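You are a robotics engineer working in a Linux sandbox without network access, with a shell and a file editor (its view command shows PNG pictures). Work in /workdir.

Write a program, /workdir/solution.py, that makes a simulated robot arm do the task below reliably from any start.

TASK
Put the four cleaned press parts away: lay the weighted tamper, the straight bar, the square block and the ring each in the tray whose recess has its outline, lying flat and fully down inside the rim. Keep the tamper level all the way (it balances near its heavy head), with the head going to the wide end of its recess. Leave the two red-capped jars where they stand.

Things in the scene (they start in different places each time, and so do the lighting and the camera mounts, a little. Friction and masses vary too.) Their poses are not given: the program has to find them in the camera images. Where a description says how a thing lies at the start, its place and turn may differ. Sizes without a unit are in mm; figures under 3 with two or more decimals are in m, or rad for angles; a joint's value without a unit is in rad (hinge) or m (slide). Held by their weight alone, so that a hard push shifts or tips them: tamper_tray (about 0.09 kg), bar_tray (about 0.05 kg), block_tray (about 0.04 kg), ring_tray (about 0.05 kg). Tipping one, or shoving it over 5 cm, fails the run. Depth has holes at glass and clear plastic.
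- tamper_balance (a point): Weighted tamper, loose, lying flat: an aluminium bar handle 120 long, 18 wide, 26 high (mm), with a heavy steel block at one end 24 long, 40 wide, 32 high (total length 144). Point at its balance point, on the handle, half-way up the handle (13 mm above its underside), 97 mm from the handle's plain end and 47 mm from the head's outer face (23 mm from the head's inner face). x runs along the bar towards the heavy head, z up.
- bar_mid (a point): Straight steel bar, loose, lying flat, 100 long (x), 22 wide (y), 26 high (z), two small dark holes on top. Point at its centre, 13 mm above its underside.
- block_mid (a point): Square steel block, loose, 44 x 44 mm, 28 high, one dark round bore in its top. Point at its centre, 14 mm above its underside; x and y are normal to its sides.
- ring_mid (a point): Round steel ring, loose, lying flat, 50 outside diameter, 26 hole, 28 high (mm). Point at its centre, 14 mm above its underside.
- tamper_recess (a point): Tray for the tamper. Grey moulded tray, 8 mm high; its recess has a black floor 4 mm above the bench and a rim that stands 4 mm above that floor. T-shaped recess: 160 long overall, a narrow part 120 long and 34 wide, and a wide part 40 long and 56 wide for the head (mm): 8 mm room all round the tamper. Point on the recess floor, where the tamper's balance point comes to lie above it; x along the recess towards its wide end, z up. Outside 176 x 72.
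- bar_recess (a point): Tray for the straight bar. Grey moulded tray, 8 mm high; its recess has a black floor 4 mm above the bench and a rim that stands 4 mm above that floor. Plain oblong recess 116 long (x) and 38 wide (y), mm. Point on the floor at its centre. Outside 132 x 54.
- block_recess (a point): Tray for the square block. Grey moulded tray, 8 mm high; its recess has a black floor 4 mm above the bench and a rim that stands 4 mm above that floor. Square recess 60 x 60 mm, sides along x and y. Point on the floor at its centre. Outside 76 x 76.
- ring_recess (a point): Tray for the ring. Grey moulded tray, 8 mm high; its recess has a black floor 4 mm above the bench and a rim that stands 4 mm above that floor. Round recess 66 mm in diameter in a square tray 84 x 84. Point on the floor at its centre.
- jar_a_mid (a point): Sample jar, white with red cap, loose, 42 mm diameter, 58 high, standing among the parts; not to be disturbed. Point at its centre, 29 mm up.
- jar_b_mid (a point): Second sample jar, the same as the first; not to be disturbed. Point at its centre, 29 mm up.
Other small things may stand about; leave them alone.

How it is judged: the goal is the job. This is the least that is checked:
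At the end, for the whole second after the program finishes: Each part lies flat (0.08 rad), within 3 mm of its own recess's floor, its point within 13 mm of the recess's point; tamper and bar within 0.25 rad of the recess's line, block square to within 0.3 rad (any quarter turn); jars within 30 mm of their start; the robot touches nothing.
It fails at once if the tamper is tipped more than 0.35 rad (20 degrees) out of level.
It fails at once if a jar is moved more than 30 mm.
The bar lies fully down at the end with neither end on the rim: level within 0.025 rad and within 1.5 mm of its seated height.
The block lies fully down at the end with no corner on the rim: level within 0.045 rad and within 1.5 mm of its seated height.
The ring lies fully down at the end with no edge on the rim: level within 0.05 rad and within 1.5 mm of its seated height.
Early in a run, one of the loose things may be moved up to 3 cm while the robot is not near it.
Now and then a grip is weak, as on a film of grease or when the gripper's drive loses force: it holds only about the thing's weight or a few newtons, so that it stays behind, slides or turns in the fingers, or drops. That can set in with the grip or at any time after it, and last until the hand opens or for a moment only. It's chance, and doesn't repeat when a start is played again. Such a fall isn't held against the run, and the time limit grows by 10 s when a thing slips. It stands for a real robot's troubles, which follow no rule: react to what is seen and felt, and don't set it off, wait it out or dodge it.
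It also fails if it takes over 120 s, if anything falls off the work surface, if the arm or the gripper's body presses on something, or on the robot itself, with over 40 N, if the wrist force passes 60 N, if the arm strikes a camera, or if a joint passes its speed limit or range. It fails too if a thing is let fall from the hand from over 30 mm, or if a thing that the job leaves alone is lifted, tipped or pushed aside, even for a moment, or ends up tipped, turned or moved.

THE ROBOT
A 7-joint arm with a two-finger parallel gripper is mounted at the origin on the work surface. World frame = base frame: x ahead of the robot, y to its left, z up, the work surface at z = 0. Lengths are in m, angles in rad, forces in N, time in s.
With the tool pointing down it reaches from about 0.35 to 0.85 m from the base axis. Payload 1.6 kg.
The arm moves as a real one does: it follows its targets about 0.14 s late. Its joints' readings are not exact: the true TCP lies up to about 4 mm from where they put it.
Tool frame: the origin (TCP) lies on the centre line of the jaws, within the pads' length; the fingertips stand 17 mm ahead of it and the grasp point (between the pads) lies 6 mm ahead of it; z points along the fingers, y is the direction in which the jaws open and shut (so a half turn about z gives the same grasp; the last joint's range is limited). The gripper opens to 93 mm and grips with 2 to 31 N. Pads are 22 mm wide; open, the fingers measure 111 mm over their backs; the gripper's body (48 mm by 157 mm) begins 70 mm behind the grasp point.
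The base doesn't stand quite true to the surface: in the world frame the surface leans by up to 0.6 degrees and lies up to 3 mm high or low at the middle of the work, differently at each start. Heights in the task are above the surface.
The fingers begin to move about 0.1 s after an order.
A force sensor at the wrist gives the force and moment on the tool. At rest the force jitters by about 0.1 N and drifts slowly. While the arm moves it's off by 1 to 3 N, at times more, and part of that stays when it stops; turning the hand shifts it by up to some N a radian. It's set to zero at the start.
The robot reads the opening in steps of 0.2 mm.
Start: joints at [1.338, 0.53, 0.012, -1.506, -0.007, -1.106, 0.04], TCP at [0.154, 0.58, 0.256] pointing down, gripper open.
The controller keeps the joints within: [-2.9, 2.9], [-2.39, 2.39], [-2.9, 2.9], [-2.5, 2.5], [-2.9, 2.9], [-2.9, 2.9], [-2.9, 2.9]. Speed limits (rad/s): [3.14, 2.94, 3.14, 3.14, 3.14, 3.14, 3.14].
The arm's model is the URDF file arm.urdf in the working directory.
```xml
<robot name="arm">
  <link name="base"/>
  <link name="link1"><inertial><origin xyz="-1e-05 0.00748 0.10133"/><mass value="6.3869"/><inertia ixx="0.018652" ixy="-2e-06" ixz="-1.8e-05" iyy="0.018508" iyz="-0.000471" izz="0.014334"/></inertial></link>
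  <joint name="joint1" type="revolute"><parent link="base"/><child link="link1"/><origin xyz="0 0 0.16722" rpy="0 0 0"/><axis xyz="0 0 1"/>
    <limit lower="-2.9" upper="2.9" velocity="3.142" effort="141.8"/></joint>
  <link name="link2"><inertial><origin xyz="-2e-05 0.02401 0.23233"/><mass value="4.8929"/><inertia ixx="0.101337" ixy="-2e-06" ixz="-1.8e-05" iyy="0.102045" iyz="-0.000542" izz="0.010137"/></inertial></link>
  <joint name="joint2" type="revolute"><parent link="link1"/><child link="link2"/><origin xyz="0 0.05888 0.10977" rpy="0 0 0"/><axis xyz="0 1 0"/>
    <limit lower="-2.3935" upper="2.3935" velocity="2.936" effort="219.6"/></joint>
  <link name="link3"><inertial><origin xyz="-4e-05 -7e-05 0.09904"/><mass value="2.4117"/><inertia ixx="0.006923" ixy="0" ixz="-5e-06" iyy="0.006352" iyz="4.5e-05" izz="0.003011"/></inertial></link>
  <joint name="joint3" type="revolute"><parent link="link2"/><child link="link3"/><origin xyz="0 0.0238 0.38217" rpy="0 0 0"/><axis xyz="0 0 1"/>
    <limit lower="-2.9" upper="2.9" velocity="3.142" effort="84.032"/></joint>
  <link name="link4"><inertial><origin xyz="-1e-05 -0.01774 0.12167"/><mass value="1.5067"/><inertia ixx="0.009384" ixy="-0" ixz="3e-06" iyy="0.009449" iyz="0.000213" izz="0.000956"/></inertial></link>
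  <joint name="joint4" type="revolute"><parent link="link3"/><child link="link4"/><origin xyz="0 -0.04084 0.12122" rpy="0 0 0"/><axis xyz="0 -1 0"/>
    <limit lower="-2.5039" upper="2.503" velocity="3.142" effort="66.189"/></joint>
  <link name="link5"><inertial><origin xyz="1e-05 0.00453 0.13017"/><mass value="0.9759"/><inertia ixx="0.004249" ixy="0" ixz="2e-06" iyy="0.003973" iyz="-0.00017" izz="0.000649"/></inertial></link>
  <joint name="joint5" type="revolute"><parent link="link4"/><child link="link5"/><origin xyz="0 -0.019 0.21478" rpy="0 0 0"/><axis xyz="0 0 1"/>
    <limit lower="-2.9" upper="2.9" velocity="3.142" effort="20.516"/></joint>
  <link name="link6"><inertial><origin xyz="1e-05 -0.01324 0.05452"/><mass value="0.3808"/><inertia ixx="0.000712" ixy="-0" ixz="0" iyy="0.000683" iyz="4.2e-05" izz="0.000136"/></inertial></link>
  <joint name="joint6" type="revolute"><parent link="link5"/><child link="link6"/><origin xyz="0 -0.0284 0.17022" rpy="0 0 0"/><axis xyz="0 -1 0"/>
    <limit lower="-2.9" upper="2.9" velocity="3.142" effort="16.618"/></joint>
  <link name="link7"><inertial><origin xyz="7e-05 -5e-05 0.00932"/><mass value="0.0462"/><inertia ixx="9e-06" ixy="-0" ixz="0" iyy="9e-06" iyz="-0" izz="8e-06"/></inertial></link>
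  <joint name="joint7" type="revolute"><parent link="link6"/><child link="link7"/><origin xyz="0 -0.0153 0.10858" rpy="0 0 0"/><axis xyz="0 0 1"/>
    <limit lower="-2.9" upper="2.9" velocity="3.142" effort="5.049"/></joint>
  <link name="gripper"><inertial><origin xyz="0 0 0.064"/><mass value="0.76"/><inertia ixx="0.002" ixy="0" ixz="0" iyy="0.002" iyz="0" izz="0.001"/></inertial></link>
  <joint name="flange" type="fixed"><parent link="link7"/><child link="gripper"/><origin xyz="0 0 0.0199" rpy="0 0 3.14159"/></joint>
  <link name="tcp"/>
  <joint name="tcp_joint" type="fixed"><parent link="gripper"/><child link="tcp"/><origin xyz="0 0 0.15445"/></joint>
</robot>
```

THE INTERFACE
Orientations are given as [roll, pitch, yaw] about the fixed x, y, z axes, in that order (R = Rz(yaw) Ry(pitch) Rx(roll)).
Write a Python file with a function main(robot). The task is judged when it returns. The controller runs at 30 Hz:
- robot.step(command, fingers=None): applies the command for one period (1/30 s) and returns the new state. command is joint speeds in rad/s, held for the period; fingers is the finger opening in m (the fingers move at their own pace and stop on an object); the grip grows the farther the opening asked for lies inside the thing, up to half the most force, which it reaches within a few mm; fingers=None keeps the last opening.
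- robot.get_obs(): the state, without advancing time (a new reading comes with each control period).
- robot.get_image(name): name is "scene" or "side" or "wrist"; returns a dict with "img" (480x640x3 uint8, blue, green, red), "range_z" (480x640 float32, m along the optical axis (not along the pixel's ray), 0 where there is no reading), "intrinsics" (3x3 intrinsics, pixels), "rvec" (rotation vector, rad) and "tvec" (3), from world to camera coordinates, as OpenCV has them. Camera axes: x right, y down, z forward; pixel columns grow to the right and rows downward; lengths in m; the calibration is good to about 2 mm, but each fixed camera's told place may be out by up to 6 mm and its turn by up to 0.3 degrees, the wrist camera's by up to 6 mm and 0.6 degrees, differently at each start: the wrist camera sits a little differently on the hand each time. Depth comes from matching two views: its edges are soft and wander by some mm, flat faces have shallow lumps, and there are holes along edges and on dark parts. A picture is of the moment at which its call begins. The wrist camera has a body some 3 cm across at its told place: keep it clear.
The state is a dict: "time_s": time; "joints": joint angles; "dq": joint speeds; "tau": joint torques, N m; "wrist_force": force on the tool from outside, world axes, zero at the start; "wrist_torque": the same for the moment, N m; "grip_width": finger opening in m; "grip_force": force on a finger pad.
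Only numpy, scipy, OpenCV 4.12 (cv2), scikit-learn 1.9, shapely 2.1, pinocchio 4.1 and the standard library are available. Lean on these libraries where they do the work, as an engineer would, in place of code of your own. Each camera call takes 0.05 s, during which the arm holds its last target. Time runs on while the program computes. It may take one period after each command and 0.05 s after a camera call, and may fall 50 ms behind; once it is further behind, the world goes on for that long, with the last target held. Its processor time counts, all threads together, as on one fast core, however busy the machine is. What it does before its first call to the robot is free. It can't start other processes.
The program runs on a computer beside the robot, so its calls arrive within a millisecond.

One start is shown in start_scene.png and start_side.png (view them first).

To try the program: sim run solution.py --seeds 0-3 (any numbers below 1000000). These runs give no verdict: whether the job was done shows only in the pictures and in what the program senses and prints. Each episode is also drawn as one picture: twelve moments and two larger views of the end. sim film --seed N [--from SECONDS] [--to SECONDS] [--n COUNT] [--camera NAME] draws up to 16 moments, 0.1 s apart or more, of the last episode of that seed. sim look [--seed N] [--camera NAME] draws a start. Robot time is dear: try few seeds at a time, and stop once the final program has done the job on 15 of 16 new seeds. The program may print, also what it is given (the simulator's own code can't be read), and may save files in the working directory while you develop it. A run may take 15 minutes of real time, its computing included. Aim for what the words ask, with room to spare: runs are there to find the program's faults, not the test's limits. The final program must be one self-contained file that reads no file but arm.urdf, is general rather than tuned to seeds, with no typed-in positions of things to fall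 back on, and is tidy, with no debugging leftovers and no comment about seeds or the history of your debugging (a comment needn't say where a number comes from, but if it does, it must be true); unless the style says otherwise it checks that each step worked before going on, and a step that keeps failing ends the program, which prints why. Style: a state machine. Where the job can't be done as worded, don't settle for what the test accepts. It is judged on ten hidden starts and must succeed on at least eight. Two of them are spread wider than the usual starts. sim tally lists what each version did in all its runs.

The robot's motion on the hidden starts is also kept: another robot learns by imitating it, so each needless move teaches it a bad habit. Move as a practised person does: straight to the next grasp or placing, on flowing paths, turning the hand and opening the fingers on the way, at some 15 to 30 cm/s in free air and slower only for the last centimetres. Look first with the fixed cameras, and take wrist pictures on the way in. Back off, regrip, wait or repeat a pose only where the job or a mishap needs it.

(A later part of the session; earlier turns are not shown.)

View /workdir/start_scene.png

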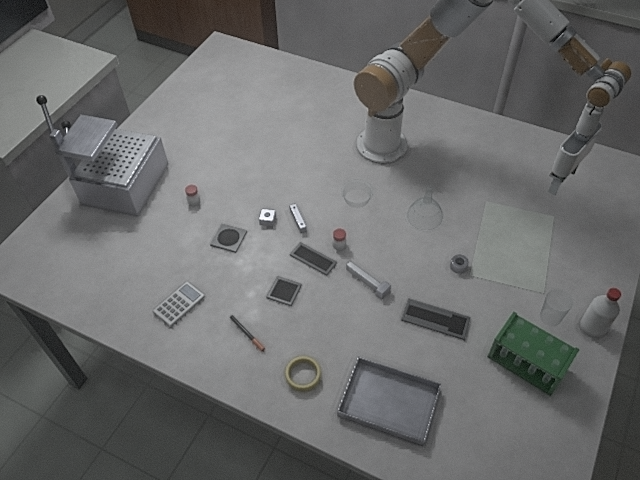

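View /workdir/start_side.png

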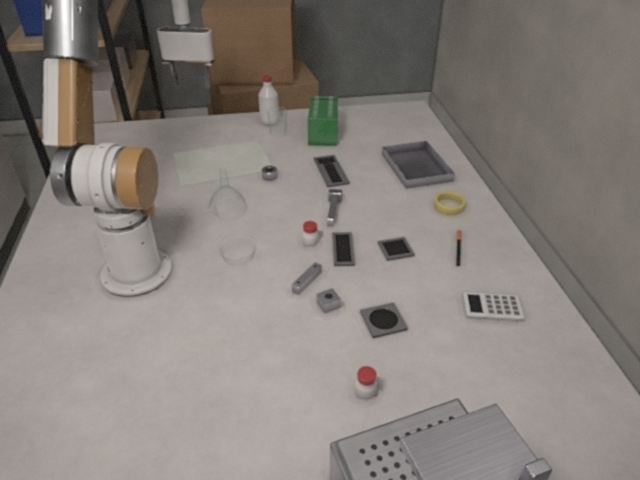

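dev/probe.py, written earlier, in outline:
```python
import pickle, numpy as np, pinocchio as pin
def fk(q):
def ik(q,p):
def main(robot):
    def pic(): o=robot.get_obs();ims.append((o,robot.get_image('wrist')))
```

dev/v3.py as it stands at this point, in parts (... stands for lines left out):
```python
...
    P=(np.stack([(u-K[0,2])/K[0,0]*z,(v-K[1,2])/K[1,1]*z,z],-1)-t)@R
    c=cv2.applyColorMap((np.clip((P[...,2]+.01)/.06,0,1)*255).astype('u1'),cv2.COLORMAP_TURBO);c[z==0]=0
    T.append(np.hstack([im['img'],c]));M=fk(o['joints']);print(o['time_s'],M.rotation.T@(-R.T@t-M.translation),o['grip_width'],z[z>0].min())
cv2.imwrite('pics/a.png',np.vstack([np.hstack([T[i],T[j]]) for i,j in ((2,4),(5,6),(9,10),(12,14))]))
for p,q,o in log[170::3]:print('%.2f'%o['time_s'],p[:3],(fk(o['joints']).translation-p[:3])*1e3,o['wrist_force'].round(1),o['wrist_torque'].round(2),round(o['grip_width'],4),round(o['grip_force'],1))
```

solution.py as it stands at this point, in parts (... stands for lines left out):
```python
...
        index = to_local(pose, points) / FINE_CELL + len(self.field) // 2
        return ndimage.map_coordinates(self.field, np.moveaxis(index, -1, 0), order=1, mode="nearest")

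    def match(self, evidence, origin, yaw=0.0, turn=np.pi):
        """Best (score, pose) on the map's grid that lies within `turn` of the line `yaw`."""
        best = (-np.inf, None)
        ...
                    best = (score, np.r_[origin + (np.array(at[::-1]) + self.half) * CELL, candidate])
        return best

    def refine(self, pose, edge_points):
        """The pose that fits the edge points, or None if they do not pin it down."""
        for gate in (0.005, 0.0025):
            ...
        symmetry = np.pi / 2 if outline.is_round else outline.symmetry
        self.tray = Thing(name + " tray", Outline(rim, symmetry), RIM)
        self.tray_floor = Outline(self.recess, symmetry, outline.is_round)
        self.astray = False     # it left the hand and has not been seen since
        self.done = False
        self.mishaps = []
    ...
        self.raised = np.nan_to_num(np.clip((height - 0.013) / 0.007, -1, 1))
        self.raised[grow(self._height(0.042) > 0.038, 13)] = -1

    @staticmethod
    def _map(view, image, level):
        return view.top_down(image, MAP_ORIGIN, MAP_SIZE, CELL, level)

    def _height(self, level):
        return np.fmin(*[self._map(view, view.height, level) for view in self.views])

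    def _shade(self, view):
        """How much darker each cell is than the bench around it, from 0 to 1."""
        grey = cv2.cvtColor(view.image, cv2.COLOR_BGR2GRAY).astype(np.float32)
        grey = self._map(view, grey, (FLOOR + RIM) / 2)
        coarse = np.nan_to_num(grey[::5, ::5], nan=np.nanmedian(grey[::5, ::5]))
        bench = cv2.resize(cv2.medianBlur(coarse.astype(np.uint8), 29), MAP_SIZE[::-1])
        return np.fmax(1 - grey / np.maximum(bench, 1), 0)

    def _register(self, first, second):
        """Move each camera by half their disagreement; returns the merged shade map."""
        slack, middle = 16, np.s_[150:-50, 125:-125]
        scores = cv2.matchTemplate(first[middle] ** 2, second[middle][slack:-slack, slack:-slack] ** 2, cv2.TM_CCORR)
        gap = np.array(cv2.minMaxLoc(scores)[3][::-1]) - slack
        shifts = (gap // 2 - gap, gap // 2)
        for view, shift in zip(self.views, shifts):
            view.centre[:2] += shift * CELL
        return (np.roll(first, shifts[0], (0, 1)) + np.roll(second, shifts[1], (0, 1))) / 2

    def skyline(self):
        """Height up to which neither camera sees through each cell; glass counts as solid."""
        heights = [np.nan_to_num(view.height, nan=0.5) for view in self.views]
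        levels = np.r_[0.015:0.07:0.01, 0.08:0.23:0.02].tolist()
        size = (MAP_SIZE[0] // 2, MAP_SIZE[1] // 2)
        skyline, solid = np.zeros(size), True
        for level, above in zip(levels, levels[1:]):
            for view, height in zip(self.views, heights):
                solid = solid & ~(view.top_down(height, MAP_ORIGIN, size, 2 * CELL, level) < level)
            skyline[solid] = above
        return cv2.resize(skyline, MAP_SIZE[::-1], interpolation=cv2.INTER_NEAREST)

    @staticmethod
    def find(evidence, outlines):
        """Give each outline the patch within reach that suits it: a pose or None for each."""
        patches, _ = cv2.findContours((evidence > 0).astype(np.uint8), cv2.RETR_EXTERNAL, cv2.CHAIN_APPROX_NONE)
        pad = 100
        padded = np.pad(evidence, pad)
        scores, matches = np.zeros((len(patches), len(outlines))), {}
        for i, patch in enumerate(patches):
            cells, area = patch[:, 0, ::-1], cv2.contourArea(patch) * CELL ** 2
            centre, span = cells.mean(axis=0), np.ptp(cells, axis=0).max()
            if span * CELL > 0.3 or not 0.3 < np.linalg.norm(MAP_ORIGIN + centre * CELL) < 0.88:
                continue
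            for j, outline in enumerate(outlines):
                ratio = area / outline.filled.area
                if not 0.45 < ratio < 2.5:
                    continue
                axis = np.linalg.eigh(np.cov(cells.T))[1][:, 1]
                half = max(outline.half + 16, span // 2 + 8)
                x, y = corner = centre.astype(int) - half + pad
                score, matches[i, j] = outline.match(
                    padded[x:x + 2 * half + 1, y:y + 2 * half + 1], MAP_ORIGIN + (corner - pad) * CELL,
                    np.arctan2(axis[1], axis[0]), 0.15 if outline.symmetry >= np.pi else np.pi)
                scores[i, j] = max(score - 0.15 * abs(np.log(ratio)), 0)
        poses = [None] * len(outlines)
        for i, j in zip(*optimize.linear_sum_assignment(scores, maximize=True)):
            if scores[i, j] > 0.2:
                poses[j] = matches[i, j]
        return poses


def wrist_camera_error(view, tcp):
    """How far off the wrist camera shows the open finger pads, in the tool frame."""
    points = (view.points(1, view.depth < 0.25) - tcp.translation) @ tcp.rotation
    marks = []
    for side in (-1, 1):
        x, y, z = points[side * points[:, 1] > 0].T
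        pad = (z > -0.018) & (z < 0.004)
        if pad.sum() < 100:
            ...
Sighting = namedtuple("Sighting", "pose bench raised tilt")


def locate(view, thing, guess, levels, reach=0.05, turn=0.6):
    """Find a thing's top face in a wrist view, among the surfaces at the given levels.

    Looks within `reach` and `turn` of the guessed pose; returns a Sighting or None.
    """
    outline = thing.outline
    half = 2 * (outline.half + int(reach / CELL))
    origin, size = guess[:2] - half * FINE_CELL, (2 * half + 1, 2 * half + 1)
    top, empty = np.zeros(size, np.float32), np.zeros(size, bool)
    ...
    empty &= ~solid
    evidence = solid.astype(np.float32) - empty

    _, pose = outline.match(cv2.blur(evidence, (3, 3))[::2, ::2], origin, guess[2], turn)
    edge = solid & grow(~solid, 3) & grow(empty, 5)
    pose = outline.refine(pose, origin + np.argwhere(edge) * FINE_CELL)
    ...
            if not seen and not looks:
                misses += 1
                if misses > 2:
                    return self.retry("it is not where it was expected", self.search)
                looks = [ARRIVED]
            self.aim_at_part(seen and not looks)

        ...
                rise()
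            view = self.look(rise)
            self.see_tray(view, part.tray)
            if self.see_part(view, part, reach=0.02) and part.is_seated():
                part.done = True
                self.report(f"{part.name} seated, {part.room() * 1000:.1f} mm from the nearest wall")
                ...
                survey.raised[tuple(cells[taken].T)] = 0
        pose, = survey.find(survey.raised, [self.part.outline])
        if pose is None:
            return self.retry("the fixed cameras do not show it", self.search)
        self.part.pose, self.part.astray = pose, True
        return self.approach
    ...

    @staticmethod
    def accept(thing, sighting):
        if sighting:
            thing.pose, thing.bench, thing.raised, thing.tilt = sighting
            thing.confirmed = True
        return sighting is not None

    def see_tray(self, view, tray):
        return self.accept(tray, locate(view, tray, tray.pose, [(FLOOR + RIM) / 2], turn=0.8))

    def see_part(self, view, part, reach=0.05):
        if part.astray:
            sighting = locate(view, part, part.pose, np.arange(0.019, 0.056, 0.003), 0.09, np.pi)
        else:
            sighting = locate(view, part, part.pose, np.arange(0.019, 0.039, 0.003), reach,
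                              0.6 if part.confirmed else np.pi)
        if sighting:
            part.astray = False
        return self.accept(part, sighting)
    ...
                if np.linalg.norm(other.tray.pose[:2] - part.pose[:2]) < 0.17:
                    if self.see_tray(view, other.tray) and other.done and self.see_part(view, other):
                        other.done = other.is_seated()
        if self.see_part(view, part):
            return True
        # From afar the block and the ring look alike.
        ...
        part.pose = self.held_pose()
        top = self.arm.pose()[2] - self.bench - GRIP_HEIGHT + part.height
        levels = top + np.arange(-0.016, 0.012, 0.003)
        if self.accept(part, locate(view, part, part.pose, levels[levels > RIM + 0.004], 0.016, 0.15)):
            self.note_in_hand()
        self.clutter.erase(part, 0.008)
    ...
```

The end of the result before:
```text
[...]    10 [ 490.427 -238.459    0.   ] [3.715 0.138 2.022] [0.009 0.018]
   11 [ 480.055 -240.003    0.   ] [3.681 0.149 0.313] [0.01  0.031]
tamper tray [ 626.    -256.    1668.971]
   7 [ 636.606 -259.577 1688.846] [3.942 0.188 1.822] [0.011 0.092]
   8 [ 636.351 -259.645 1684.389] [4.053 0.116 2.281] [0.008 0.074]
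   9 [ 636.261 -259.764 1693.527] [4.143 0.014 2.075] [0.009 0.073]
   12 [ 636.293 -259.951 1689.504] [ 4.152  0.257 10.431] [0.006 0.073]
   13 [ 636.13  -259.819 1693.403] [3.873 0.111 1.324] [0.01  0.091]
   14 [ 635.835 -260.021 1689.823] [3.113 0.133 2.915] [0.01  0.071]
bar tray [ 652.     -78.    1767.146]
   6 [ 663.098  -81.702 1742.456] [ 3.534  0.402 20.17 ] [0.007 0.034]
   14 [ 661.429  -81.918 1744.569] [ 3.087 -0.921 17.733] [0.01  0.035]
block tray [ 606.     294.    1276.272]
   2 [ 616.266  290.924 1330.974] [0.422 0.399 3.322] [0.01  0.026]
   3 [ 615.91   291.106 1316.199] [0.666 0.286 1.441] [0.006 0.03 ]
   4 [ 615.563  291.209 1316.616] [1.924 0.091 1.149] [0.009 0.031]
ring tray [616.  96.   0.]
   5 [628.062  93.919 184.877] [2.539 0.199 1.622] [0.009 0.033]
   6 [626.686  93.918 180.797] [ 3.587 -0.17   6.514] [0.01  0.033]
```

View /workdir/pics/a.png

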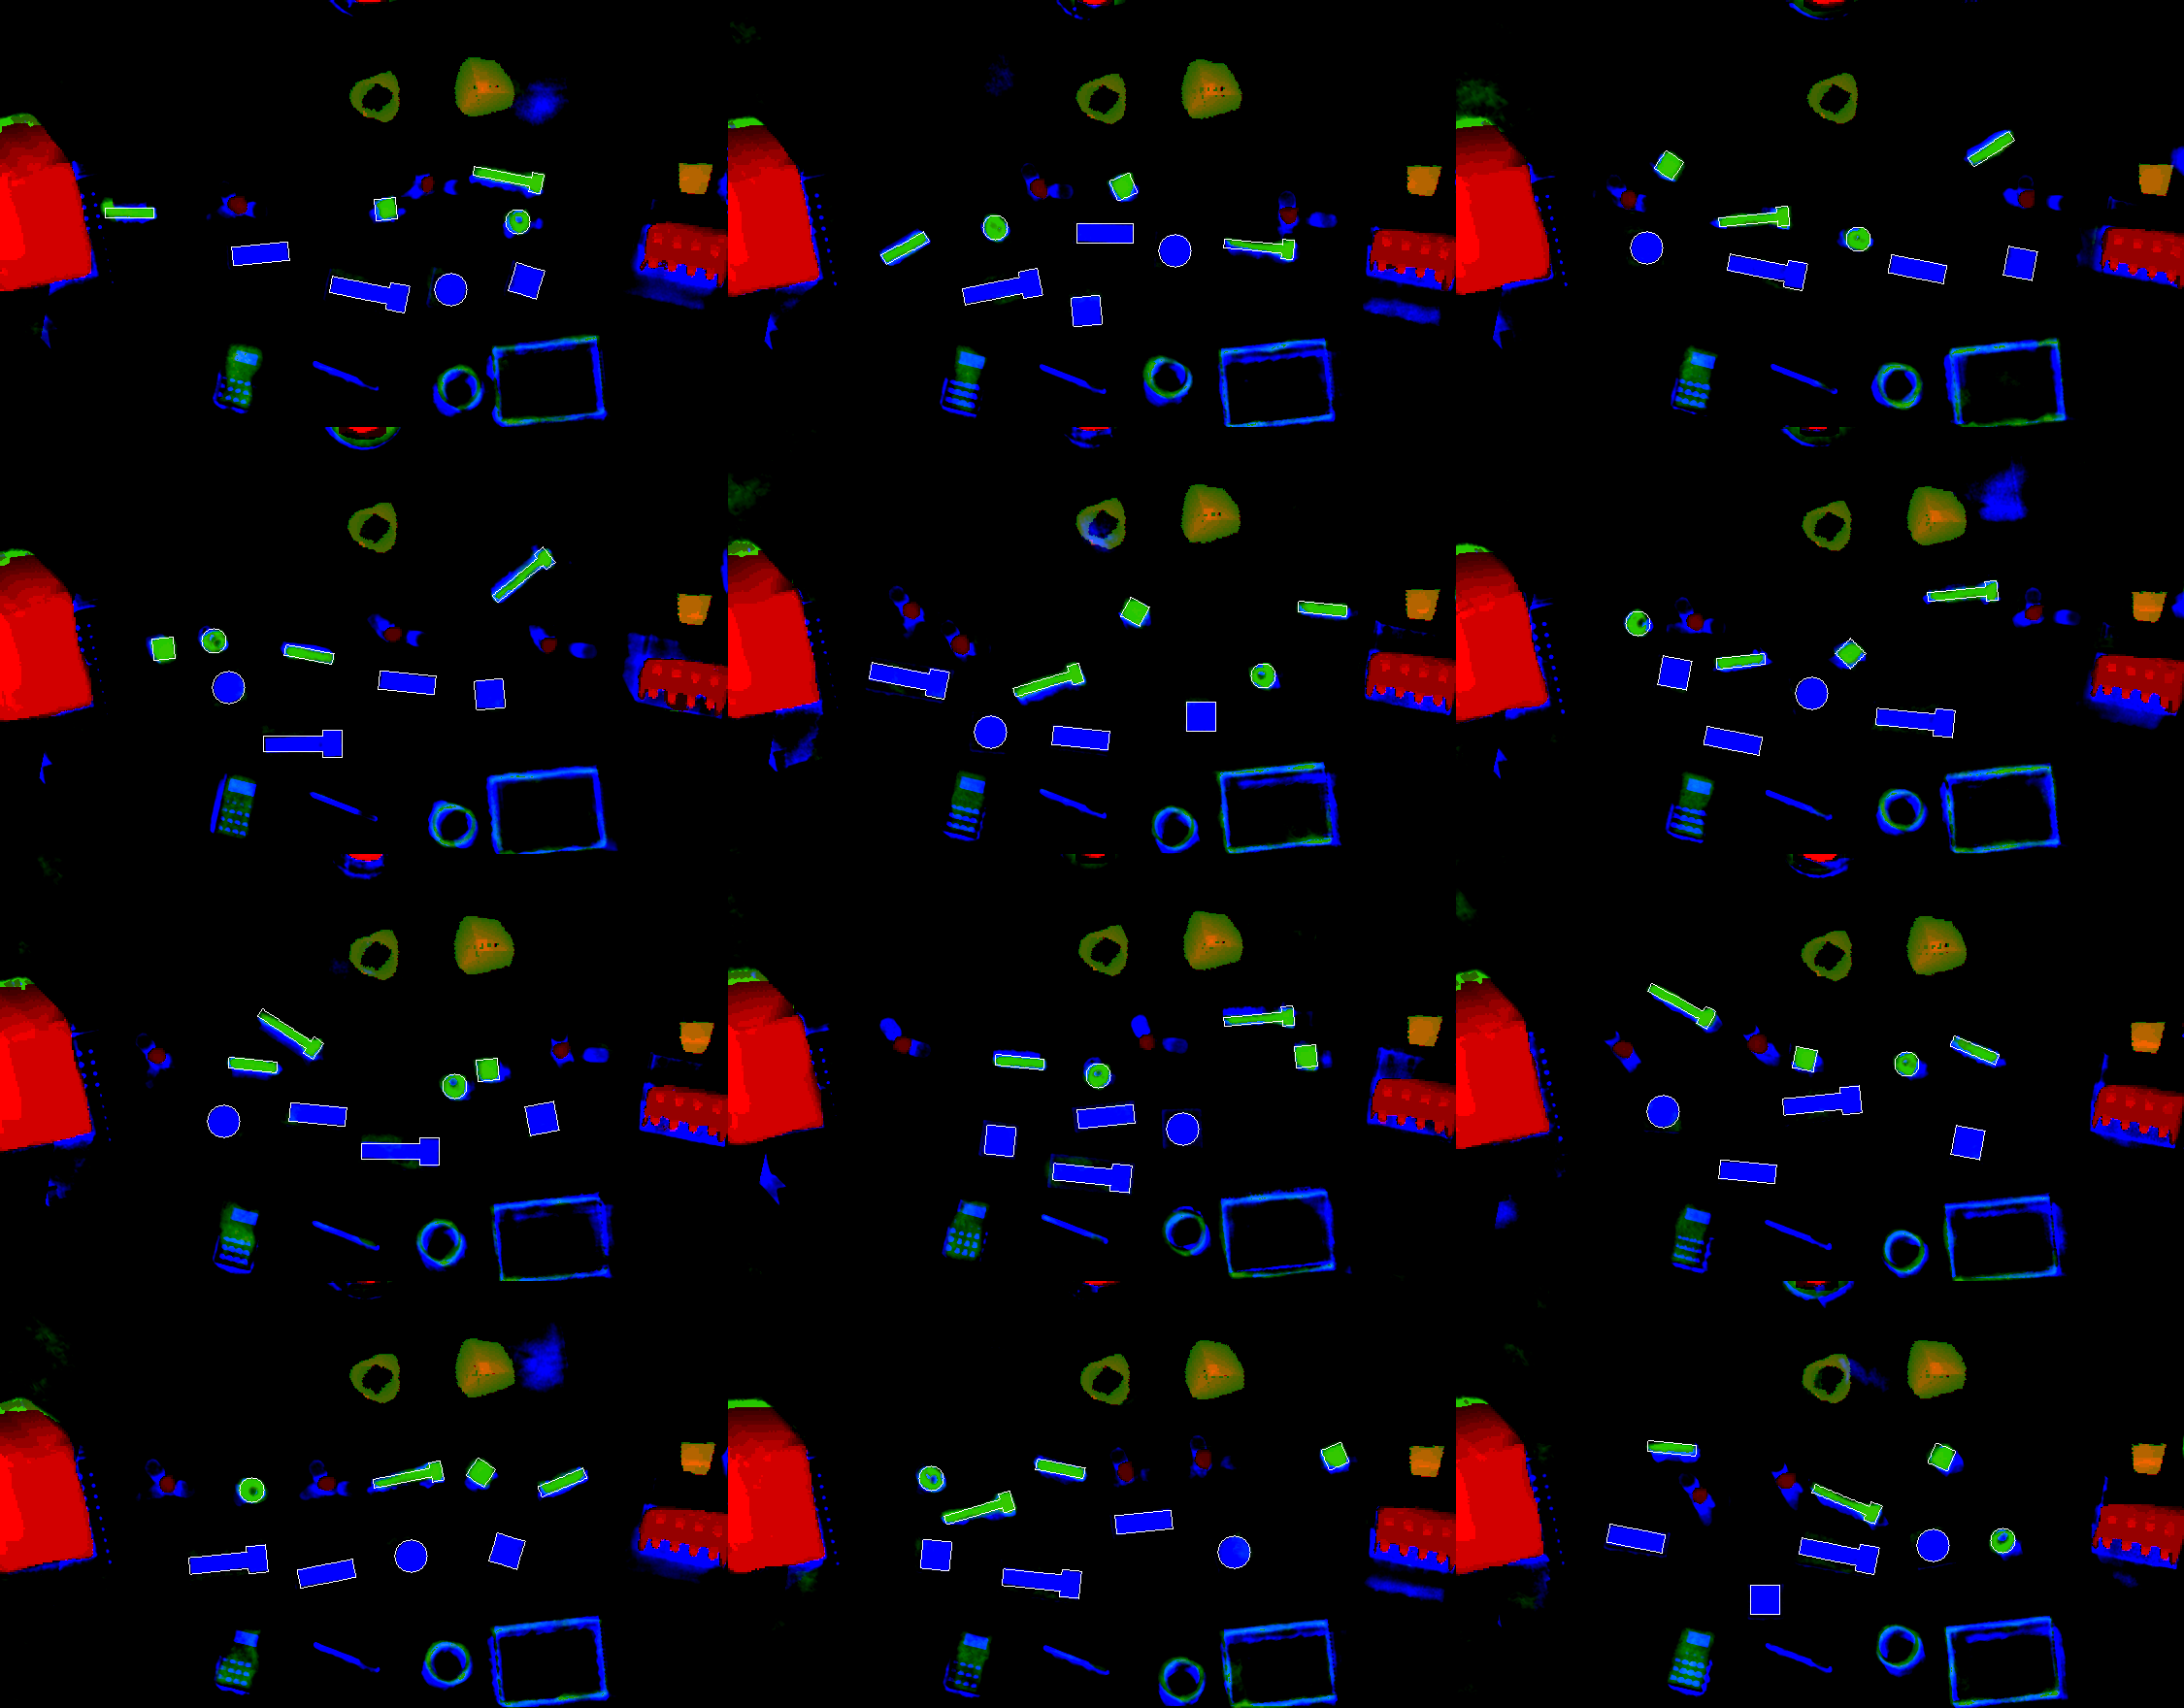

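```bash
cd /workdir; python3 - <<'E'
s=open('solution.py').read()
def rep(a,b):
    global s
    assert s.count(a)==1,a
    s=s.replace(a,b)
a=s.index('    def match(');b=s.index('    def refine(')
s=s[:a]+'''    def match(self, evidence, origin, yaws, turn):
        """Best (score, pose) on the map's grid with a yaw within `turn` of one of `yaws`."""
        best = (-np.inf, None)
        off = np.abs(wrap(self.yaws[:, None] - yaws, self.symmetry)).min(axis=1)
        for i in np.flatnonzero(off <= max(turn, off.min())):
            _, score, _, at = cv2.minMaxLoc(cv2.matchTemplate(evidence, self.kernels[i], cv2.TM_CCORR))
            if score > best[0]:
                best = (score, np.r_[origin + (np.array(at[::-1]) + self.half) * CELL, self.yaws[i]])
        return best

'''+s[b:]
a=s.index('    @staticmethod\n    def find(');b=s.index('def wrist_camera_error')
s=s[:a]+'''    @staticmethod
    def find(evidence, outlines, thorough=False):
        """Give each outline the patch within reach that suits it: a pose or None for each.

        A doubtful result is redone thoroughly, allowing for patches that have run together.
        """
        patches, _ = cv2.findContours((evidence > 0).astype(np.uint8), cv2.RETR_EXTERNAL, cv2.CHAIN_APPROX_NONE)
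        pad = 120
        padded = np.pad(evidence, pad)
        scores, matches = np.zeros((len(patches), len(outlines))), {}
        for i, patch in enumerate(patches):
            cells, area = patch[:, 0, ::-1], cv2.contourArea(patch) * CELL ** 2
            centre, span = cells.mean(axis=0), np.ptp(cells, axis=0).max()
            if span * CELL > 0.4 or not 0.3 < np.linalg.norm(MAP_ORIGIN + centre * CELL) < 0.88:
                continue
            for j, outline in enumerate(outlines):
                ratio = area / outline.filled.area
                if not (0.35 < ratio < 5 if thorough else 0.55 < ratio < 1.7):
                    continue
                axis = np.linalg.eigh(np.cov(cells.T))[1][:, 1]
                yaw = np.arctan2(axis[1], axis[0])
                turn = np.pi if thorough or outline.symmetry < np.pi else 0.1
                half = max(outline.half + 16, span // 2 + 16)
                x, y = corner = centre.astype(int) - half + pad
                score, matches[i, j] = outline.match(padded[x:x + 2 * half + 1, y:y + 2 * half + 1],
                                                     MAP_ORIGIN + (corner - pad) * CELL, [yaw, yaw + np.pi], turn)
                scores[i, j] = max(score - 0.12 * abs(np.log(ratio)), 0)
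        poses = [None] * len(outlines)
        for i, j in zip(*optimize.linear_sum_assignment(scores, maximize=True)):
            if scores[i, j] > (0.2 if thorough else 0.37):
                poses[j] = matches[i, j]
        if thorough or all(pose is not None for pose in poses):
            return poses
        return Survey.find(evidence, outlines, True)


'''+s[b:]
rep('def locate(view, thing, guess, levels, reach=0.05, turn=0.6):','def locate(view, thing, levels, reach, turn):')
rep('of the guessed pose;','of its expected pose;')
rep('    outline = thing.outline\n','    outline, guess = thing.outline, thing.pose\n')
rep('origin, guess[2], turn)','origin, [guess[2]], turn)')
rep('''        return self.accept(tray, locate(view, tray, tray.pose, [(FLOOR + RIM) / 2], turn=0.8))
''','''        levels = [(FLOOR + RIM) / 2]
        turn = 0.1 if tray.confirmed or tray.outline.symmetry >= np.pi else 0.8
        return self.accept(tray, locate(view, tray, levels, 0.024, turn) or locate(view, tray, levels, 0.056, 0.5))
''')
a=s.index('    def see_part(');b=s.index('        if sighting:\n            part.astray')
s=s[:a]+'''    def see_part(self, view, part):
        if part.astray:
            sighting = locate(view, part, np.arange(0.019, 0.056, 0.003), 0.09, np.pi)
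        else:
            turn = 0.25 if part.confirmed or part.outline.symmetry >= np.pi else 0.8
            sighting = locate(view, part, np.arange(0.019, 0.039, 0.003), 0.05, turn)
'''+s[b:]
rep('self.see_part(view, part, reach=0.02)','self.see_part(view, part)')
rep('locate(view, part, part.pose, levels[','locate(view, part, levels[')
rep('''self.search)
                looks = [ARRIVED]''','''self.search)
                looks, self.part.astray = [ARRIVED], True''')
rep("# it left the hand and has not been seen since","# it may lie far from its pose, and turned any way")
open('solution.py','w').write(s)
E
cat > dev/tail.py <<'E'

import pickle as _pk
_main=main
class _Rec:
    def __init__(s,r):s.r=r;s.log=[];s.ims=[];s.job=None
    def get_obs(s):s.o=s.r.get_obs();return s.o
    def step(s,c,f=None):s.o=s.r.step(c,f);s.log.append((s.o,c,f,s.job.arm.target.copy()));return s.o
    def get_image(s,n):i=s.r.get_image(n);s.ims.append((n,s.o,i));return i
_loc=locate
def main(robot):
    global locate
    cv2.setNumThreads(1);r=_Rec(robot);ev=[]
    def locate(view,thing,*a):
        g=thing.pose.copy();x=_loc(view,thing,*a)
        ev.append('%.2f   see %s %s'%(r.o['time_s'],thing.name,None if x is None else (np.round(x.pose,3),'d',np.round((x.pose-g)*1e3,1),np.round(np.array(x[1:])*1e3,1))));return x
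    for n in 'survey choose approach grip carry set_down release inspect recover search finish'.split():
        def w(self,f=getattr(Job,n),n=n):
            ev.append('%.2f %s %s'%(r.o['time_s'],n,(self.part.name,np.round(self.grasp.hand,3),self.grasp.opening,round(self.grasp.gap,4)) if n=='grip' else (np.round(self.in_hand*1e3,1),round(self.hang*1e3,1)) if n=='set_down' else round((self.arm.pose()[2]-self.hang-self.part.tray.bench-FLOOR)*1e3,1) if n=='release' else ''));return f(self)
        setattr(Job,n,w)
    r.job=Job(r)
    try:r.job.run()
    finally:
        k='%07d'%int(abs(r.ims[1][2]['tvec'][0])*1e7);print('rec',k)
        _pk.dump((r.log,r.ims,ev),open('data/r_%s.pkl'%k,'wb'));open('data/r_%s.txt'%k,'w').write('\n'.join(ev).replace('array','').replace('np.float64','')+'\n')
E
cat > dev/go.sh <<'E'
cat solution.py dev/tail.py > dev/rec.py; sim run dev/rec.py --seeds $1
E
sh dev/go.sh 0-1; cat data/r_2112373.txt
```

```text
seed 0: ran (23.43 s, 0.23 s of it while the program computed)
  peaks (forces smoothed over 0.04 s; joint_speed as a share of its limit): {'wrist_N': 5.65, 'joint_speed': 0.26}
  printed:
      6.4 s  tamper seated, 6.1 mm from the nearest wall
     12.3 s  bar seated, 7.7 mm from the nearest wall
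     17.6 s  block seated, 6.9 mm from the nearest wall
     21.6 s  ring seated, 6.5 mm from the nearest wall
     22.1 s  all four parts lie in their trays
    rec 2112373
seed 1: ran (26.69 s, 0.06 s of it while the program computed)
  peaks (forces smoothed over 0.04 s; joint_speed as a share of its limit): {'wrist_N': 5.44, 'joint_speed': 0.43}
  printed:
      7.3 s  tamper seated, 6.4 mm from the nearest wall
     14.9 s  bar seated, 6.5 mm from the nearest wall
     19.6 s  block seated, 6.5 mm from the nearest wall
     24.8 s  ring seated, 6.8 mm from the nearest wall
     25.4 s  all four parts lie in their trays
    rec 1980412
seed 0 drawn, picture: /workdir/pics/film_15_0.png
seed 1 drawn, picture: /workdir/pics/film_15_1.png
2 run
0.00 survey 
0.00 choose 
0.00 approach 
1.70   see tamper (([0.426, 0.322, 1.374]), 'd', ([6.5, 1.5, 0. ]), ([ 4.3,  0. , 13.8]))
2.05   see tamper (([0.427, 0.321, 1.384]), 'd', ([ 0.3, -0.9,  9.6]), ([ 5.2,  0.3, 15.4]))
3.10 grip ('tamper', ([0.427, 0.321, 0.013, 1.384]), 0.039999999999999994, (0.0237))
3.37 carry 
4.90   see tamper (([0.587, 0.118, 1.367]), 'd', ([-0.4, -0.7, -8.7]), ([ 4.6, 54.7, 12.6]))
4.90   see tamper tray (([0.662, 0.03 , 1.393]), 'd', ([ 6.2, -3.9, 18.6]), ([3.9, 0.1, 1.2]))
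5.25   see tamper (([0.642, 0.053, 1.378]), 'd', ([-0.2,  0.1, -1. ]), ([ 4.3, 45.2,  4.8]))
5.25   see tamper tray (([0.662, 0.03 , 1.389]), 'd', ([-0.7, -0.2, -4. ]), ([4.2, 0.3, 7.6]))
5.25 set_down (([-1.2,  0.5, -9.9]), (8.5))
6.03 release 0.4
6.20 inspect 
6.43   see tamper tray (([0.661, 0.03 , 1.387]), 'd', ([-0.3, -0.2, -2.6]), ([4.3, 0.1, 1.7]))
6.43   see tamper (([0.662, 0.03 , 1.397]), 'd', ([-0.1, -0. ,  7.5]), ([4.3, 4.2, 1.7]))
6.43 choose 
6.43 approach 
8.25   see bar (([ 0.504, -0.475,  1.591]), 'd', ([15.9,  9.2, 20.7]), ([ 2.1,  0.1, 17.6]))
8.53   see bar (([ 0.504, -0.475,  1.587]), 'd', ([ 0.1, -0.5, -4.2]), ([1.8, 0. , 3.2]))
9.42 grip ('bar', ([ 0.504, -0.475,  0.01 ,  1.587]), 0.044, (0.0646))
9.68 carry 
10.72   see bar (([ 0.543, -0.324,  1.63 ]), 'd', ([-0.7,  0.5, -4.6]), ([ 2.1, 80.2,  4. ]))
10.72   see bar tray (([ 0.578, -0.222,  1.675]), 'd', ([ 6.2, -7.7,  6.1]), ([  2. ,   7.3, 117.6]))
11.03   see bar (([ 0.568, -0.252,  1.663]), 'd', ([ 0. , -0.1,  2.5]), ([ 2.5, 73.6,  2.7]))
11.03   see bar tray (([ 0.579, -0.222,  1.671]), 'd', ([ 0.4, -0.2, -3.8]), ([ 2.5, -4.5, 72.6]))
11.03 set_down (([ 1. ,  0.6, -2.3]), (9.0))
11.92 release 0.5
12.08 inspect 
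12.32   see bar tray (([ 0.579, -0.222,  1.675]), 'd', ([ 0.4, -0. ,  4. ]), ([2.8, 0.1, 1.8]))
12.32   see bar (([ 0.579, -0.222,  1.677]), 'd', ([-0.1,  0.3,  6. ]), ([2.8, 4. , 2.1]))
12.32 choose 
12.32 approach 
13.17   see block (([0.483, 0.044, 0.274]), 'd', ([  2.9,   0.3, 175.5]), ([3.5, 0.2, 4.3]))
13.52   see block (([0.483, 0.044, 0.264]), 'd', ([  0.5,  -0. , -10.1]), ([3.8, 0.2, 2.7]))
14.40 grip ('block', ([0.483, 0.044, 0.012, 1.834]), 0.066, (0.0598))
14.67 carry 
16.07   see block (([0.581, 0.241, 1.439]), 'd', ([-0.0000e+00,  4.0000e-01,  1.5541e+03]), ([ 5.3, 41.5,  4.6]))
16.07   see block tray (([0.632, 0.332, 1.284]), 'd', ([ 4.4, -2. ,  7.9]), ([5.9, 0.1, 0.9]))
16.38   see block (([0.616, 0.306, 1.337]), 'd', ([-0.4, -0.1,  7.6]), ([ 5.8, 40.1,  6.7]))
16.38   see block tray (([0.632, 0.332, 1.283]), 'd', ([-0.2, -0.4, -0.9]), ([6. , 0.1, 3.8]))
16.38 set_down (([ 0.5,  0.5, -9. ]), (8.5))
17.20 release 0.4
17.37 inspect 
17.60   see block tray (([0.632, 0.331, 1.286]), 'd', ([ 0.2, -0.4,  2.5]), ([6.1, 0.1, 2.5]))
17.60   see block (([0.633, 0.332, 1.297]), 'd', ([ 0.4, -0.1, 13.9]), ([6.1, 4.2, 2. ]))
17.60 choose 
17.60 approach 
17.85   see ring (([0.509, 0.319, 0.   ]), 'd', ([2.7, 3.4, 0. ]), ([6.1, 0.2, 1.8]))
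18.20   see ring (([0.509, 0.321, 0.   ]), 'd', ([0.1, 1.3, 0. ]), ([5.8, 0.1, 2.2]))
19.05 grip ('ring', ([0.509, 0.321, 0.014, 1.292]), 0.07200000000000001, (0.0499))
19.32 carry 
20.05   see ring (([0.566, 0.262, 0.   ]), 'd', ([-5.000e-01,  0.000e+00, -1.293e+03]), ([ 5.5, 42.4,  1.8]))
20.05   see ring tray (([0.651, 0.175, 1.389]), 'd', ([   5. ,   -3.3, 1388.9]), ([4.5, 0.3, 7.2]))
20.40   see ring (([0.627, 0.199, 0.   ]), 'd', ([ 1.0000e-01,  0.0000e+00, -1.2899e+03]), ([ 5.2, 42. ,  2.9]))
20.40   see ring tray (([0.65 , 0.175, 1.39 ]), 'd', ([-1. , -0.2,  1.4]), ([4.9, 0.2, 1.4]))
20.40 set_down (([-0.4,  0.4,  0. ]), (8.9))
21.18 release 0.4
21.35 inspect 
21.58   see ring tray (([0.65 , 0.174, 1.385]), 'd', ([-0.3, -0.5, -5. ]), ([5.1, 0.3, 2.8]))
21.58   see ring (([0.651, 0.175, 0.   ]), 'd', ([ 1.0000e-01,  1.0000e-01, -1.2927e+03]), ([5.1, 4.1, 1.9]))
21.58 choose 
21.58 finish
```

View /workdir/pics/film_15_0.png

```bash
cd /workdir; cat > dev/plot.py <<'E'
import pickle,numpy as np,cv2,sys
sys.path.insert(0,'dev');from probe import fk
log,ims,ev=pickle.load(open(f'data/r_{sys.argv[1]}.pkl','rb'))
t=np.array([l[0]['time_s'] for l in log]);P=np.array([fk(l[0]['joints']).translation for l in log]);V=np.gradient(P,t,axis=0)
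t0,t1=(map(float,sys.argv[2:4]) if len(sys.argv)>2 else (0,t[-1]))
C=np.full((1100,1900,3),255,'u1')
def pl(y,o,k,c,n):cv2.polylines(C,[np.c_[(t-t0)/(t1-t0)*1900,o-y*k].astype('i4')],False,c,1,16);cv2.line(C,(0,o),(1900,o),(180,)*3);cv2.putText(C,n,(0,o-20-c[2]//10),0,.6,c)
pl(np.linalg.norm(V,axis=1),250,600,(0,0,0),'speed');pl(P[:,2]-.017,480,1500,(255,0,0),'z');pl(np.array([l[0]['wrist_force'][2] for l in log]),580,10,(0,120,0),'fz')
pl(np.array([l[0]['grip_width'] for l in log]),760,1000,(0,0,0),'width');pl(np.array([l[0]['grip_force'] for l in log]),760,5,(0,0,255),'grip')
cv2.polylines(C,[np.c_[950+P[:,1]*1600,1110-P[:,2]*1600].astype('i4')],False,(150,0,150),1,16)
cv2.imwrite('pics/a.png',C)
E
python3 dev/plot.py 2112373
```

View /workdir/pics/a.png

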